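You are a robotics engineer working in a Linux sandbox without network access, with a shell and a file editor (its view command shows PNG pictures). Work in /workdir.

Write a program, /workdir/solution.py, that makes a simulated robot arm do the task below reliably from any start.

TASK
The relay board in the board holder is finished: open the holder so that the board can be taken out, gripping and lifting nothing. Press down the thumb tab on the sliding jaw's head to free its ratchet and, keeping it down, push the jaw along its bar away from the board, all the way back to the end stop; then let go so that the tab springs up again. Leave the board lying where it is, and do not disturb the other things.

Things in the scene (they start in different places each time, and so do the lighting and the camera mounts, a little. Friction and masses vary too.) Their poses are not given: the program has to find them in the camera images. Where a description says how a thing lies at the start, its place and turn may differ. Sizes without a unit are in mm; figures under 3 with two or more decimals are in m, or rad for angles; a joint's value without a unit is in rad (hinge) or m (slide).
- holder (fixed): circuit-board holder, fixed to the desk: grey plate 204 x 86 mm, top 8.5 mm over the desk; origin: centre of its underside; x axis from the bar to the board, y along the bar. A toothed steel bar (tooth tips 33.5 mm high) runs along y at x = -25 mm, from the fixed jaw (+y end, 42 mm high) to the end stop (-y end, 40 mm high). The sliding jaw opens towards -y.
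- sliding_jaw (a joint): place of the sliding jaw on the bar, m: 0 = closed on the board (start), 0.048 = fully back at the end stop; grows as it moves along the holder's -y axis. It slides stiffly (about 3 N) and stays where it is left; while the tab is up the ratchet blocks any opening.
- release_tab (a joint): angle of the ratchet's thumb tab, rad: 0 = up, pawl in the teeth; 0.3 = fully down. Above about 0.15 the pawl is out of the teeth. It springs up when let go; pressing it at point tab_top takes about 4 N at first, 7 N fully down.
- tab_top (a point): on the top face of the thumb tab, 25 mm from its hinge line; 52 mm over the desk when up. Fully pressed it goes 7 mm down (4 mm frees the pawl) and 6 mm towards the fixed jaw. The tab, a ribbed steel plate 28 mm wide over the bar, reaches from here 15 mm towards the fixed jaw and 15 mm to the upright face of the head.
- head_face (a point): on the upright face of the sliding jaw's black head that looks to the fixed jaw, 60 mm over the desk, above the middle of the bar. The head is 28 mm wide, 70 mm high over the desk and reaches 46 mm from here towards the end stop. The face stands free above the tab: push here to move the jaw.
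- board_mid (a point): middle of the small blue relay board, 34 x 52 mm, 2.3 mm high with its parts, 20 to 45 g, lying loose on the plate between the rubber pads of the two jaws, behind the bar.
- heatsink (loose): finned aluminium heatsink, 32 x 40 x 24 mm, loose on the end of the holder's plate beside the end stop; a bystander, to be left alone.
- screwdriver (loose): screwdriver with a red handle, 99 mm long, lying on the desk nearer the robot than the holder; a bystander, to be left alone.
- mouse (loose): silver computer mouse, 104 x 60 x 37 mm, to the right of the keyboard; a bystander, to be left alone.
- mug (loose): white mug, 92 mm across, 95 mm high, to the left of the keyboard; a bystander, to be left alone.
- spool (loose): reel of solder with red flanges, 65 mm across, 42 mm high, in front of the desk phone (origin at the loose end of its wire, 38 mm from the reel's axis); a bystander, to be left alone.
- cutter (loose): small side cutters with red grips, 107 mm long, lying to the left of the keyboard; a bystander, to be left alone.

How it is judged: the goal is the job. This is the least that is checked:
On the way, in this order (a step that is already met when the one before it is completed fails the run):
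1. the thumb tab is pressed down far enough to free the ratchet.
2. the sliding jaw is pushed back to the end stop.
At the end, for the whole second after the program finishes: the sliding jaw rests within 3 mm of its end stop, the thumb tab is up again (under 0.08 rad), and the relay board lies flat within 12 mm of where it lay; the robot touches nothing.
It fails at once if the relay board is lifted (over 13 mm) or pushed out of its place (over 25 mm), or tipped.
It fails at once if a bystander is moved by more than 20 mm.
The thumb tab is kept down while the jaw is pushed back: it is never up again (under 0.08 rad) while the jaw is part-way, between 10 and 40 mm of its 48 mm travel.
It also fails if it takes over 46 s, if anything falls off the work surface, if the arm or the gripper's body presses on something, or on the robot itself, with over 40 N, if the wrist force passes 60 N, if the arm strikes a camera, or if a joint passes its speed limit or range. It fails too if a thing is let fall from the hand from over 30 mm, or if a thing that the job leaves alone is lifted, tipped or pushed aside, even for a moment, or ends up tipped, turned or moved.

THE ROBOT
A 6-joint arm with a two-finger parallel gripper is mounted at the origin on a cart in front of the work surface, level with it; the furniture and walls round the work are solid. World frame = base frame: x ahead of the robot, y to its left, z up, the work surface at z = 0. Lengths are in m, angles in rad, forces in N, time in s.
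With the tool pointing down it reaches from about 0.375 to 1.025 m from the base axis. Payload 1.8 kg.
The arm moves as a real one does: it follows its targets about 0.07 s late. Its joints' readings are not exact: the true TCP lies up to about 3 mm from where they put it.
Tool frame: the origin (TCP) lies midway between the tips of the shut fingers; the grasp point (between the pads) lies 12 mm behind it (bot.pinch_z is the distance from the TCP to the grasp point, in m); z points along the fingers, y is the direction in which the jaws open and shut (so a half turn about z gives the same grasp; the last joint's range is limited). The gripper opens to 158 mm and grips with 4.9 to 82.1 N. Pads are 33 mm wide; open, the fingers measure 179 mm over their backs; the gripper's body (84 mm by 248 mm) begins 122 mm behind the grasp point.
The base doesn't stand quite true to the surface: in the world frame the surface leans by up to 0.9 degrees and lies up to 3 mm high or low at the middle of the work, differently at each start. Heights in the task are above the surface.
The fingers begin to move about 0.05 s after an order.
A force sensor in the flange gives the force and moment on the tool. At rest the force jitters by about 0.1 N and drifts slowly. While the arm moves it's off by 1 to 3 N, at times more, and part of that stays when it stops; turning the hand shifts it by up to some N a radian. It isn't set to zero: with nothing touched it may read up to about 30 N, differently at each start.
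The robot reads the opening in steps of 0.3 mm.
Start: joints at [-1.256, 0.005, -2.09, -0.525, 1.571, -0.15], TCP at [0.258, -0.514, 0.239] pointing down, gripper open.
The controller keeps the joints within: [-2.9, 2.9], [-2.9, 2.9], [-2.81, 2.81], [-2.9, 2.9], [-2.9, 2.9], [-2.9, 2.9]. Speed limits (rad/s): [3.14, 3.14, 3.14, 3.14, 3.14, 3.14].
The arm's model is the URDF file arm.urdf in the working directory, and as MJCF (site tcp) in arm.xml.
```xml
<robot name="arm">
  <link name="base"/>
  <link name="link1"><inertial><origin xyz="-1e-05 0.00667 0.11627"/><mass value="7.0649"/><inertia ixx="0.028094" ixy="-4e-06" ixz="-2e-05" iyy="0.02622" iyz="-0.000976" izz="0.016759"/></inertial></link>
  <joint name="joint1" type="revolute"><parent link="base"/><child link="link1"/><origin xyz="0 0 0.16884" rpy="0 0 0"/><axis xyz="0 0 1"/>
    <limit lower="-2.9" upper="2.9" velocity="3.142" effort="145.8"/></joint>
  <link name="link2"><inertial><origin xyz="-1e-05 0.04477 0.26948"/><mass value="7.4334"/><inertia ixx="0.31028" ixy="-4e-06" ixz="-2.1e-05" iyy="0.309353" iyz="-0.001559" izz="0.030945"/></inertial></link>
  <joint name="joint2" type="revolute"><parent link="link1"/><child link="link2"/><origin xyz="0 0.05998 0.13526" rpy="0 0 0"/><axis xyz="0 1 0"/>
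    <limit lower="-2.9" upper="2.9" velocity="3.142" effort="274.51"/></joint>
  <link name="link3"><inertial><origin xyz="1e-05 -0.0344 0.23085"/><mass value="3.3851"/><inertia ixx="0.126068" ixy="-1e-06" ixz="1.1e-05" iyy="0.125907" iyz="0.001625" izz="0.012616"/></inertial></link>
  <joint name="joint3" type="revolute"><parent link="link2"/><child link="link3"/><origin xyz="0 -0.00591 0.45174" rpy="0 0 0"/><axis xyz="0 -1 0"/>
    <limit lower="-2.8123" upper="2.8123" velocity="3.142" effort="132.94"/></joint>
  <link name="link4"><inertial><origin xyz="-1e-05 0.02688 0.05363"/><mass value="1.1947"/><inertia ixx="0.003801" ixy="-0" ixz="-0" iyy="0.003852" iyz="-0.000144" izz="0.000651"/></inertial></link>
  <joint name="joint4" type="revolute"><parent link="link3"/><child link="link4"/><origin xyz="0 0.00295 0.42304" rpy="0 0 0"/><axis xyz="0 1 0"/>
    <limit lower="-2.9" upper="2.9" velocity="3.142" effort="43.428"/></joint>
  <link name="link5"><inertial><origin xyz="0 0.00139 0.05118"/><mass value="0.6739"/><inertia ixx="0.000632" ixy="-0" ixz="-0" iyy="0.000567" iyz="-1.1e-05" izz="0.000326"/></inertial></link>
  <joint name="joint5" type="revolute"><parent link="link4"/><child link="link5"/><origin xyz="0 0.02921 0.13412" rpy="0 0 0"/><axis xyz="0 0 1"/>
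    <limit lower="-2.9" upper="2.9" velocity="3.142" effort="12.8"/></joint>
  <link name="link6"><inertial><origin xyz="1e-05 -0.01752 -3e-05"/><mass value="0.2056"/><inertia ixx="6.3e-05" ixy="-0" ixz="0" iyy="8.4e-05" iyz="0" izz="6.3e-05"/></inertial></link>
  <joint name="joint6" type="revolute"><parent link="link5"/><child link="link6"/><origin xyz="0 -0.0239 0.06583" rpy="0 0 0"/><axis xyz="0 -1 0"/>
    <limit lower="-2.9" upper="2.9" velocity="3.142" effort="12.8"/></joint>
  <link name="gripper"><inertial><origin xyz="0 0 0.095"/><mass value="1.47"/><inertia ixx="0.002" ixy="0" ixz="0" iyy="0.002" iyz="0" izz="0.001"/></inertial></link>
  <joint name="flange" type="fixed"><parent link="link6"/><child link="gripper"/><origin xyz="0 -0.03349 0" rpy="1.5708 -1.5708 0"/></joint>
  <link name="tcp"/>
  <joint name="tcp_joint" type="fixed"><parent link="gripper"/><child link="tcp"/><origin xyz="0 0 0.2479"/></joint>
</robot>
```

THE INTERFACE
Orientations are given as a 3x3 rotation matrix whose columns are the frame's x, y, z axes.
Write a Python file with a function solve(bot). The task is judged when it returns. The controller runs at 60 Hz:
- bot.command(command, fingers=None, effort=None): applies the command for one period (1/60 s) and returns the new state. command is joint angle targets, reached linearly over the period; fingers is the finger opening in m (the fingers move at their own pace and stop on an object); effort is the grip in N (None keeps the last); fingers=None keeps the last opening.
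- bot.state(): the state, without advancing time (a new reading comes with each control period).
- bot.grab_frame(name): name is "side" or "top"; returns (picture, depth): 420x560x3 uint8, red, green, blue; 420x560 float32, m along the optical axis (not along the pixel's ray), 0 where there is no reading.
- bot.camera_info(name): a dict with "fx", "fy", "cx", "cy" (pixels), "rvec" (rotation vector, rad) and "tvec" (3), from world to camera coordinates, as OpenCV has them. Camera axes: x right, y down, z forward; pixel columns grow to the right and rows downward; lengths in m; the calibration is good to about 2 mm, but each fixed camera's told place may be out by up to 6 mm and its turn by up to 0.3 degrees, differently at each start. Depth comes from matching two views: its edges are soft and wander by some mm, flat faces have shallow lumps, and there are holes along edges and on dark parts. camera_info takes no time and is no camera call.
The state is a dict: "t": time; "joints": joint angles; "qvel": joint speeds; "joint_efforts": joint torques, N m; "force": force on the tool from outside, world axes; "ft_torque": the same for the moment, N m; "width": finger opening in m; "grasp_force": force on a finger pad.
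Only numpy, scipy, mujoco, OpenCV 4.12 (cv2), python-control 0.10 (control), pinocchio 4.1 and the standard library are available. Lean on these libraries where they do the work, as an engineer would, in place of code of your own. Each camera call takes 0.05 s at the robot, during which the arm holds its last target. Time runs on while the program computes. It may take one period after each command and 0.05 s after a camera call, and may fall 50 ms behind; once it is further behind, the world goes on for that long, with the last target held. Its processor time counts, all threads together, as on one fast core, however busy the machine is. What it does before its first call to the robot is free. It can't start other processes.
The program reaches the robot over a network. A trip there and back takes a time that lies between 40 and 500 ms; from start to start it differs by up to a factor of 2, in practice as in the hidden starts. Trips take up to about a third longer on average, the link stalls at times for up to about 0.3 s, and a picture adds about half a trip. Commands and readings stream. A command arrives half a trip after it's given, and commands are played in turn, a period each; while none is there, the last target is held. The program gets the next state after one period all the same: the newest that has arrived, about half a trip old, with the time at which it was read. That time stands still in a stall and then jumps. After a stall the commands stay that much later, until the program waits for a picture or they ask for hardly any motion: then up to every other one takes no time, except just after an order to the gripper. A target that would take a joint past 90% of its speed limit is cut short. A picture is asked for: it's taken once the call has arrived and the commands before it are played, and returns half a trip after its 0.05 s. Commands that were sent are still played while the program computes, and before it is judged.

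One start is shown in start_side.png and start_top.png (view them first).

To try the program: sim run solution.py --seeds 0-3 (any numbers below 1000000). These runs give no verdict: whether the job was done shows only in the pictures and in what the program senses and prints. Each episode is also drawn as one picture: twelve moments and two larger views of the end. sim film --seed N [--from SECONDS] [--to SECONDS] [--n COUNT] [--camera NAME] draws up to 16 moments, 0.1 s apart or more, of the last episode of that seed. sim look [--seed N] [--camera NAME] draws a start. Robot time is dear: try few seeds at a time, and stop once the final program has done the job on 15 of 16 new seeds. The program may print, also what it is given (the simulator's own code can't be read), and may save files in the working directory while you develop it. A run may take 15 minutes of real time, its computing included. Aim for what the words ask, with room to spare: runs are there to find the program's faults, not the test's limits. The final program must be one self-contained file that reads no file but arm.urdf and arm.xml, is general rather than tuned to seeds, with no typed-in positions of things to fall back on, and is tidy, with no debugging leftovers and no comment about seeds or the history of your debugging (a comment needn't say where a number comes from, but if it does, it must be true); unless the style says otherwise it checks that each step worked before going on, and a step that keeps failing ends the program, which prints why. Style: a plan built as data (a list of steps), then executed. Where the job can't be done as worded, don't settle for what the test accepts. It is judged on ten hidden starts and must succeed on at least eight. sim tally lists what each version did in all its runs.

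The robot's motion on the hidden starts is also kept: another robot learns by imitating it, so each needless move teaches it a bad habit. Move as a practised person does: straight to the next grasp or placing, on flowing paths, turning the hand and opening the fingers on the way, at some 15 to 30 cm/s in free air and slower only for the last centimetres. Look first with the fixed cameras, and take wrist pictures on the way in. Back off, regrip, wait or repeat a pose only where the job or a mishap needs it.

View /workdir/start_side.png

View /workdir/start_top.png

```bash
cd /workdir; ls -la; cat arm.xml; sim --help; sim run --help; sim look --help; sim film --help; nproc
```

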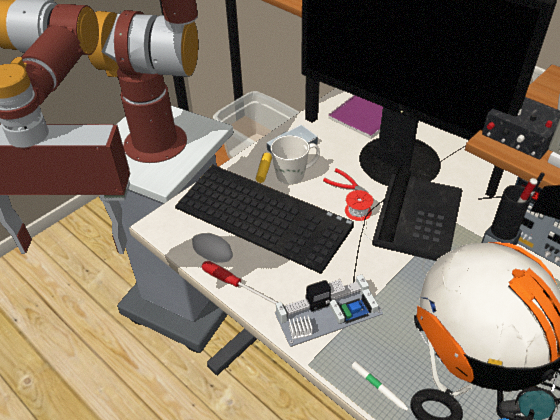

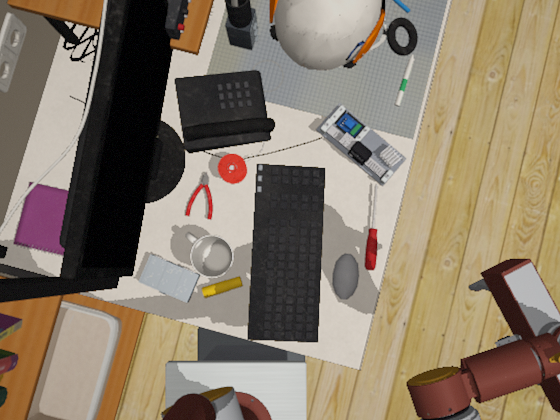

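```text
total 824
drwxr-xr-x  3 agent agent   4096 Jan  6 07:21 .
drwxr-xr-x 23 root  root    4096 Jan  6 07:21 ..
-rw-r--r--  1 agent agent   3046 Jan  1  1970 arm.urdf
-rw-r--r--  1 agent agent   2087 Jan  1  1970 arm.xml
drwxr-xr-x  2 agent agent   4096 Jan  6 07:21 pics
-rw-r--r--  1 agent agent 458468 Jan  1  1970 start_side.png
-rw-r--r--  1 agent agent 361009 Jan  1  1970 start_top.png
<mujoco model="arm">
  <compiler angle="radian" eulerseq="XYZ"/>
  <worldbody>
    <body name="link1" pos="0 0 0.16884" euler="0 0 0">
      <joint name="joint1" axis="0 0 1" range="-2.9 2.9" armature="2.21"/>
      <inertial pos="-1e-05 0.00667 0.11627" mass="7.0649" fullinertia="0.028094 0.02622 0.016759 -4e-06 -2e-05 -0.000976"/>
      <body name="link2" pos="0 0.05998 0.13526" euler="0 0 0">
        <joint name="joint2" axis="0 1 0" range="-2.9 2.9" armature="5.34"/>
        <inertial pos="-1e-05 0.04477 0.26948" mass="7.4334" fullinertia="0.31028 0.309353 0.030945 -4e-06 -2.1e-05 -0.001559"/>
        <body name="link3" pos="0 -0.00591 0.45174" euler="0 0 0">
          <joint name="joint3" axis="0 -1 0" range="-2.8123 2.8123" armature="1.81"/>
          <inertial pos="1e-05 -0.0344 0.23085" mass="3.3851" fullinertia="0.126068 0.125907 0.012616 -1e-06 1.1e-05 0.001625"/>
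          <body name="link4" pos="0 0.00295 0.42304" euler="0 0 0">
            <joint name="joint4" axis="0 1 0" range="-2.9 2.9" armature="0.324"/>
            <inertial pos="-1e-05 0.02688 0.05363" mass="1.1947" fullinertia="0.003801 0.003852 0.000651 -0 -0 -0.000144"/>
            <body name="link5" pos="0 0.02921 0.13412" euler="0 0 0">
              <joint name="joint5" axis="0 0 1" range="-2.9 2.9" armature="0.0776"/>
              <inertial pos="0 0.00139 0.05118" mass="0.6739" fullinertia="0.000632 0.000567 0.000326 -0 -0 -1.1e-05"/>
              <body name="link6" pos="0 -0.0239 0.06583" euler="0 0 0">
                <joint name="joint6" axis="0 -1 0" range="-2.9 2.9" armature="0.0645"/>
                <inertial pos="1e-05 -0.01752 -3e-05" mass="0.2056" fullinertia="6.3e-05 8.4e-05 6.3e-05 -0 0 0"/>
                <body name="gripper" pos="0 -0.03349 0" euler="1.5708 -1.5708 0">
                  <inertial pos="0 0 0.095" mass="1.47" diaginertia="0.002 0.002 0.001"/>
                  <site name="tcp" pos="0 0 0.2479"/>
                </body>
              </body>
            </body>
          </body>
        </body>
      </body>
    </body>
  </worldbody>
</mujoco>usage: sim [-h] {run,look,film,tally} ...

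positional arguments:
  {run,look,film,tally}

options:
  -h, --help            show this help message and exit
usage: sim run [-h] [--seeds SEEDS] [--film] program

positional arguments:
  program

options:
  -h, --help     show this help message and exit
  --seeds SEEDS
  --film
usage: sim look [-h] [--seed SEED] [--camera CAMERA]

options:
  -h, --help       show this help message and exit
  --seed SEED
  --camera CAMERA
usage: sim film [-h] [--seed SEED] [--from START] [--to STOP] [--n N]
                [--camera CAMERA]

options:
  -h, --help       show this help message and exit
  --seed SEED
  --from START
  --to STOP
  --n N
  --camera CAMERA
4
```

```bash
cd /workdir; mkdir -p data; cat > cap.py <<'E'
import numpy as np, pickle, os, time
def solve(bot):
    out={}
    s0=bot.state()
    for n in ("top","side"):
        out[n]=[bot.grab_frame(n) for _ in range(2)]
        out[n+"_info"]=bot.camera_info(n)
        print(n,bot.state()["t"])
    out["s"]=bot.state()
    print(s0, bot.pinch_z, [a for a in dir(bot) if a[0]!='_'])
    k=len(os.listdir("data"))
    pickle.dump(out,open(f"data/c{time.time_ns()}.pkl","wb"))
E
sim run cap.py --seeds 0-5; ls data pics; sim look --seed 1
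```

```text
seed 0: ran (1.96 s)
  peaks (forces smoothed over 0.04 s; joint_speed as a share of its limit): {'wrist_N': 0.75, 'joint_speed': 0.0}
  printed:
    top 0.2667
    side 0.625
    {'t': 0.0, 'joints': array([-1.2564036 ,  0.00558457, -2.0997661 , -0.5187086 ,  1.57095012,
           -0.15050679]), 'qvel': array([-3.86505457e-03,  6.98725745e-03, -8.17327989e-03,  5.15145063e-03,
           -5.49864902e-03,  5.49108323e-06]), 'joint_efforts': array([-1.10540718e-01, -3.82977425e+01,  2.36697878e+01, -5.39658846e+00,
           -2.22355180e-02,  1.63124609e-02]), 'force': array([ 2.86315284,  5.07914748, -8.48053516]), 'ft_torque': array([ 0.15549451, -0.02064416,  0.04147088]), 'grasp_force': 0.0, 'width': 0.15779} 0.0115 ['PlanningError', 'camera_info', 'command', 'grab_frame', 'pinch_z', 'state']
seed 1: ran (1.81 s)
  peaks (forces smoothed over 0.04 s; joint_speed as a share of its limit): {'wrist_N': 0.72, 'joint_speed': 0.0}
  printed:
    top 0.2333
    side 0.4833
    {'t': 0.0, 'joints': array([-1.2565718 ,  0.00558774, -2.09973941, -0.51868171,  1.57078605,
           -0.15050031]), 'qvel': array([-0.00506186,  0.0074759 , -0.00794312,  0.00578426, -0.0044098 ,
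            0.00053432]), 'joint_efforts': array([ 3.11287884e-01, -3.85255870e+01,  2.36195460e+01, -5.37580537e+00,
            5.29910498e-02,  3.83146400e-02]), 'force': array([ 0.63927491, -5.14428612, -2.19497397]), 'ft_torque': array([0.02127056, 0.01127692, 0.00057709]), 'grasp_force': 0.0, 'width': 0.15779} 0.0115 ['PlanningError', 'camera_info', 'command', 'grab_frame', 'pinch_z', 'state']
seed 2: ran (1.97 s)
  peaks (forces smoothed over 0.04 s; joint_speed as a share of its limit): {'wrist_N': 0.75, 'joint_speed': 0.0}
  printed:
    top 0.2917
    side 0.6333
    {'t': 0.0, 'joints': array([-1.25635786,  0.00558704, -2.09977496, -0.51870615,  1.5709868 ,
           -0.15049762]), 'qvel': array([-0.00456646,  0.00697794, -0.00654151,  0.00503372, -0.00454206,
           -0.00065189]), 'joint_efforts': array([-2.06550170e-01, -3.83510947e+01,  2.36833021e+01, -5.39952453e+00,
           -2.55489354e-02, -2.97096188e-02]), 'force': array([-0.21785975, -1.71184207, -7.35818602]), 'ft_torque': array([ 0.05462341, -0.10478141,  0.02456418]), 'grasp_force': 0.0, 'width': 0.15779} 0.0115 ['PlanningError', 'camera_info', 'command', 'grab_frame', 'pinch_z', 'state']
seed 3: ran (1.98 s)
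  peaks (forces smoothed over 0.04 s; joint_speed as a share of its limit): {'wrist_N': 0.13, 'joint_speed': 0.0}
  printed:
    top 0.3
    side 0.65
    {'t': 0.0, 'joints': array([-1.25632999,  0.00551907, -2.09050354, -0.51827424,  1.57103863,
           -0.15049967]), 'qvel': array([-3.26803892e-03,  8.90054281e-05,  1.57069449e-03, -5.59505574e-04,
           -4.03459347e-03, -4.93607763e-04]), 'joint_efforts': array([-3.71990123e-01, -3.83038436e+01,  3.10026703e+01, -5.51013531e+00,
           -2.65674264e-02, -6.14056029e-03]), 'force': array([2.48925938, 0.1946657 , 0.63224054]), 'ft_torque': array([-0.01249206, -0.03158668,  0.02782388]), 'grasp_force': 0.0, 'width': 0.15779} 0.0115 ['PlanningError', 'camera_info', 'command', 'grab_frame', 'pinch_z', 'state']
seed 4: ran (1.83 s)
  peaks (forces smoothed over 0.04 s; joint_speed as a share of its limit): {'wrist_N': 0.11, 'joint_speed': 0.0}
  printed:
    top 0.2417
    side 0.5083
    {'t': 0.0, 'joints': array([-1.25657419,  0.00552037, -2.09050392, -0.51828571,  1.57076529,
           -0.15050086]), 'qvel': array([-3.07922338e-03,  9.34669583e-05,  1.14145427e-03,  3.74190577e-04,
           -3.99768367e-03,  3.23900078e-05]), 'joint_efforts': array([ 2.59913105e-01, -3.82508455e+01,  3.10117740e+01, -5.53344927e+00,
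           -3.15042408e-02, -2.24603215e-02]), 'force': array([-6.42732269, -0.72375755, -1.83714571]), 'ft_torque': array([-0.03014906,  0.17283157,  0.05769581]), 'grasp_force': 0.0, 'width': 0.15779} 0.0115 ['PlanningError', 'camera_info', 'command', 'grab_frame', 'pinch_z', 'state']
seed 5: ran (1.89 s)
  peaks (forces smoothed over 0.04 s; joint_speed as a share of its limit): {'wrist_N': 0.74, 'joint_speed': 0.0}
  printed:
    top 0.2583
    side 0.5583
    {'t': 0.0, 'joints': array([-1.25636359,  0.00558443, -2.09979014, -0.51870874,  1.57097162,
           -0.15050476]), 'qvel': array([-0.00419085,  0.0081028 , -0.0077786 ,  0.0041058 , -0.00443779,
            0.00032328]), 'joint_efforts': array([-1.98136532e-01, -3.83325510e+01,  2.36731372e+01, -5.36828733e+00,
           -6.91085739e-02,  1.89749800e-02]), 'force': array([ 0.98596456, -5.90994251, -1.2193251 ]), 'ft_torque': array([-0.4208599 , -0.0425746 , -0.14853805]), 'grasp_force': 0.0, 'width': 0.15779} 0.0115 ['PlanningError', 'camera_info', 'command', 'grab_frame', 'pinch_z', 'state']
6 run
data:
c1799220122630295718.pkl
c1799220122752280307.pkl
c1799220122913255018.pkl
c1799220123029832108.pkl
c1799220130589155985.pkl
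c1799220130742733137.pkl

pics:
picture: /workdir/pics/look_1.png
```

```bash
cd /workdir; cat > v.py <<'E'
import numpy as np,pickle,glob,cv2
D=[pickle.load(open(f,'rb')) for f in sorted(glob.glob('data/c*.pkl'))]
for d in D:
    for n in('top','side'):
        i=d[n+'_info'];R=cv2.Rodrigues(np.array(i['rvec'],float))[0];print(n,i['fx'],i['cx'],i['cy'],(-R.T@np.array(i['tvec'])).round(3),R[2].round(2))
for n in('top','side'):
    cv2.imwrite(f'all_{n}.png',np.vstack([np.hstack([d[n][0][0][...,::-1] for d in D[k:k+3]]) for k in (0,3)]))
E
python3 v.py
```

View /workdir/all_top.png

View /workdir/all_side.png

View /workdir/pics/look_1.png

```text
top 604.8411351704307 278.9084795383948 212.08806014833988 [ 0.399 -0.101  1.373] [ 0.04 -0.01 -1.  ]
side 588.5417854075013 284.50446280603734 206.58063208688776 [ 0.93  -0.939  0.999] [-0.35  0.61 -0.71]
top 604.8411351704307 278.9084795383948 212.08806014833988 [ 0.383 -0.103  1.38 ] [ 0.08  0.01 -1.  ]
side 588.5417854075013 284.50446280603734 206.58063208688776 [ 0.901 -0.953  0.977] [-0.33  0.64 -0.69]
top 604.8411351704307 278.9084795383948 212.08806014833988 [ 0.363 -0.116  1.392] [ 0.08  0.01 -1.  ]
side 588.5417854075013 284.50446280603734 206.58063208688776 [ 0.885 -0.952  0.996] [-0.3   0.64 -0.71]
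top 604.8411351704307 278.9084795383948 212.08806014833988 [ 0.364 -0.125  1.4  ] [ 0.08  0.01 -1.  ]
side 588.5417854075013 284.50446280603734 206.58063208688776 [ 0.92  -0.956  0.991] [-0.33  0.65 -0.69]
top 604.8411351704307 278.9084795383948 212.08806014833988 [ 0.396 -0.101  1.373] [ 0.07 -0.01 -1.  ]
side 588.5417854075013 284.50446280603734 206.58063208688776 [ 0.916 -0.936  1.006] [-0.33  0.62 -0.71]
top 604.8411351704307 278.9084795383948 212.08806014833988 [ 0.359 -0.122  1.398] [ 0.09  0.01 -1.  ]
side 588.5417854075013 284.50446280603734 206.58063208688776 [ 0.929 -0.963  0.978] [-0.34  0.65 -0.68]
```

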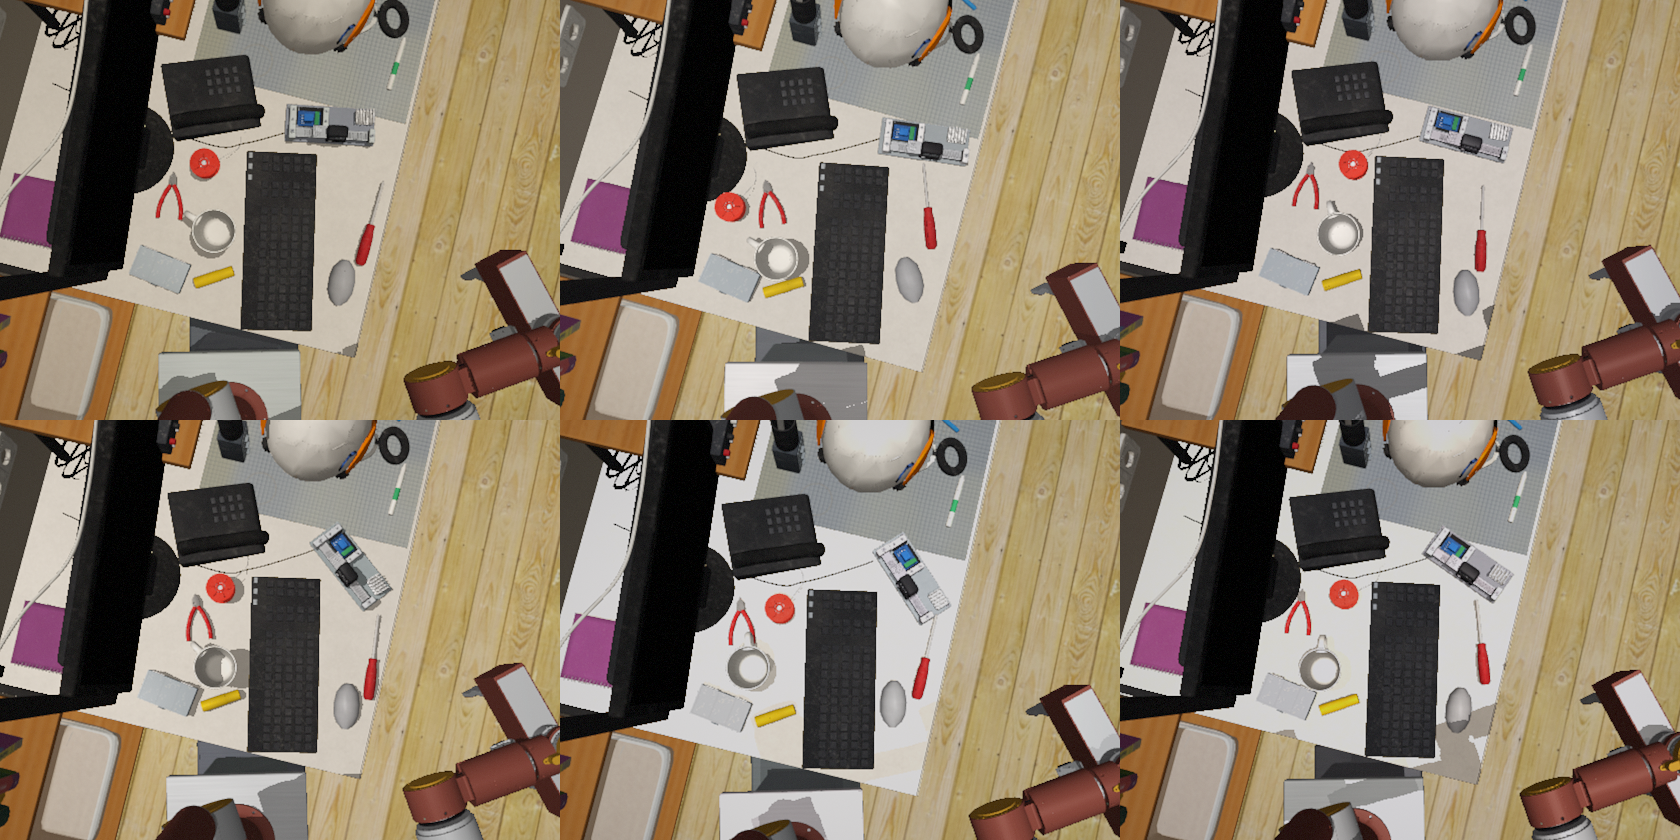

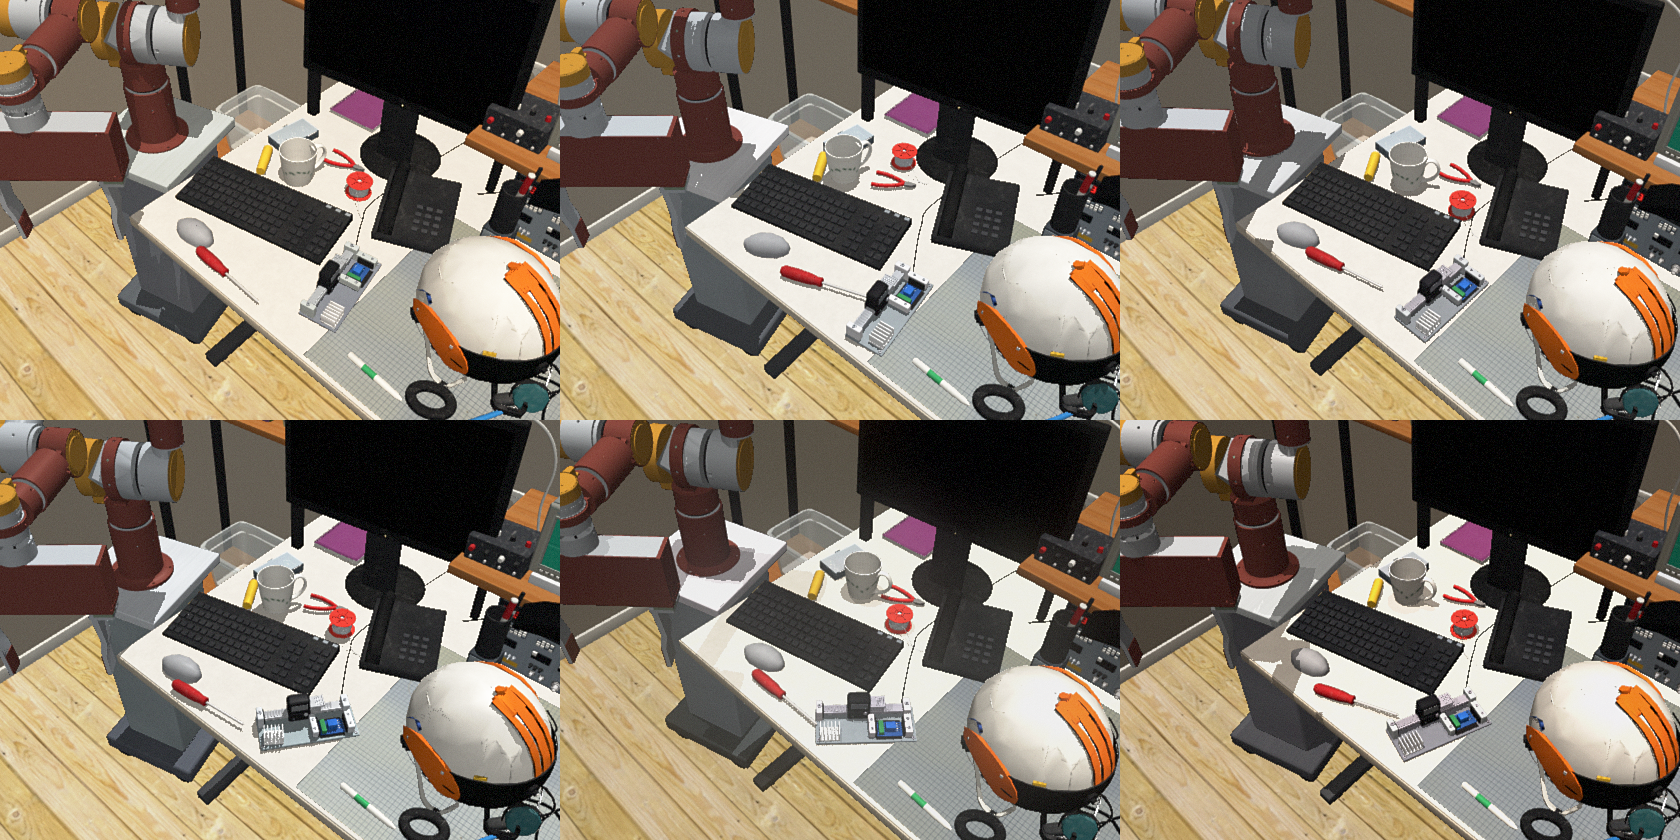

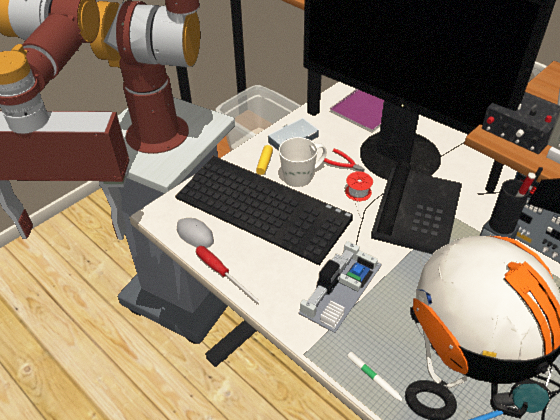

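```bash
cd /workdir; cat > v2.py <<'E'
import numpy as np,pickle,glob,cv2
D=[pickle.load(open(f,'rb')) for f in sorted(glob.glob('data/c*.pkl'))]
def cloud(dep,i):
    R=cv2.Rodrigues(np.array(i['rvec'],float))[0];v,u=np.indices(dep.shape)
    return (np.dstack([(u-i['cx'])/i['fx']*dep,(v-i['cy'])/i['fy']*dep,dep])-np.array(i['tvec']))@R
if __name__=='__main__':
  for n in('top','side'):
    T=[];Z=[]
    for d in D:
        im,dep=d[n][0];P=cloud(dep,d[n+'_info'])
        f=im.astype(int);m=(f[...,2]>f[...,0]+50)&(f[...,2]>f[...,1]+20)&(abs(P[...,0]-.65)<.12)&(abs(P[...,1]+.25)<.15)
        v,u=np.nonzero(m);u=int(np.median(u))+(15 if n=='top' else -20);v=int(np.median(v))+10
        print(np.median(P[m],0))
        s=np.s_[v-60:v+60,u-70:u+70]
        T.append(cv2.resize(im[s][...,::-1],None,fx=4.5,fy=4.5,interpolation=cv2.INTER_CUBIC))
        z=cv2.applyColorMap(np.clip((P[s][...,2]+.01)/.09*255,0,255).astype('u1'),cv2.COLORMAP_TURBO);z[dep[s]==0]=0
        Z.append(cv2.resize(z,None,fx=4.5,fy=4.5,interpolation=cv2.INTER_NEAREST))
    cv2.imwrite(f'z_{n}.png',np.vstack([np.hstack(T[:3]),np.hstack(T[3:6])]))
    cv2.imwrite(f'zd_{n}.png',np.vstack([np.hstack(Z[:3]),np.hstack(Z[3:6])]))
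E
python3 v2.py
```

View /workdir/z_top.png

View /workdir/z_side.png

View /workdir/zd_top.png

View /workdir/zd_side.png

```text
[ 0.67210642 -0.1773957   0.0083557 ]
[ 0.67503372 -0.23763829  0.00984439]
[ 0.67703197 -0.21753906  0.02246793]
[ 0.67715151 -0.25531589  0.01893513]
[ 0.66859879 -0.2703684   0.00914474]
[ 0.68035179 -0.23520113  0.00470369]
[ 0.68235176 -0.18942662  0.01234312]
[ 0.67400436 -0.23467631  0.01698657]
[ 0.68870319 -0.21570494  0.01330152]
[ 0.67918465 -0.25422337  0.00918928]
[ 0.67403345 -0.27934419  0.01658849]
[ 0.68223082 -0.23925924  0.01534426]
```

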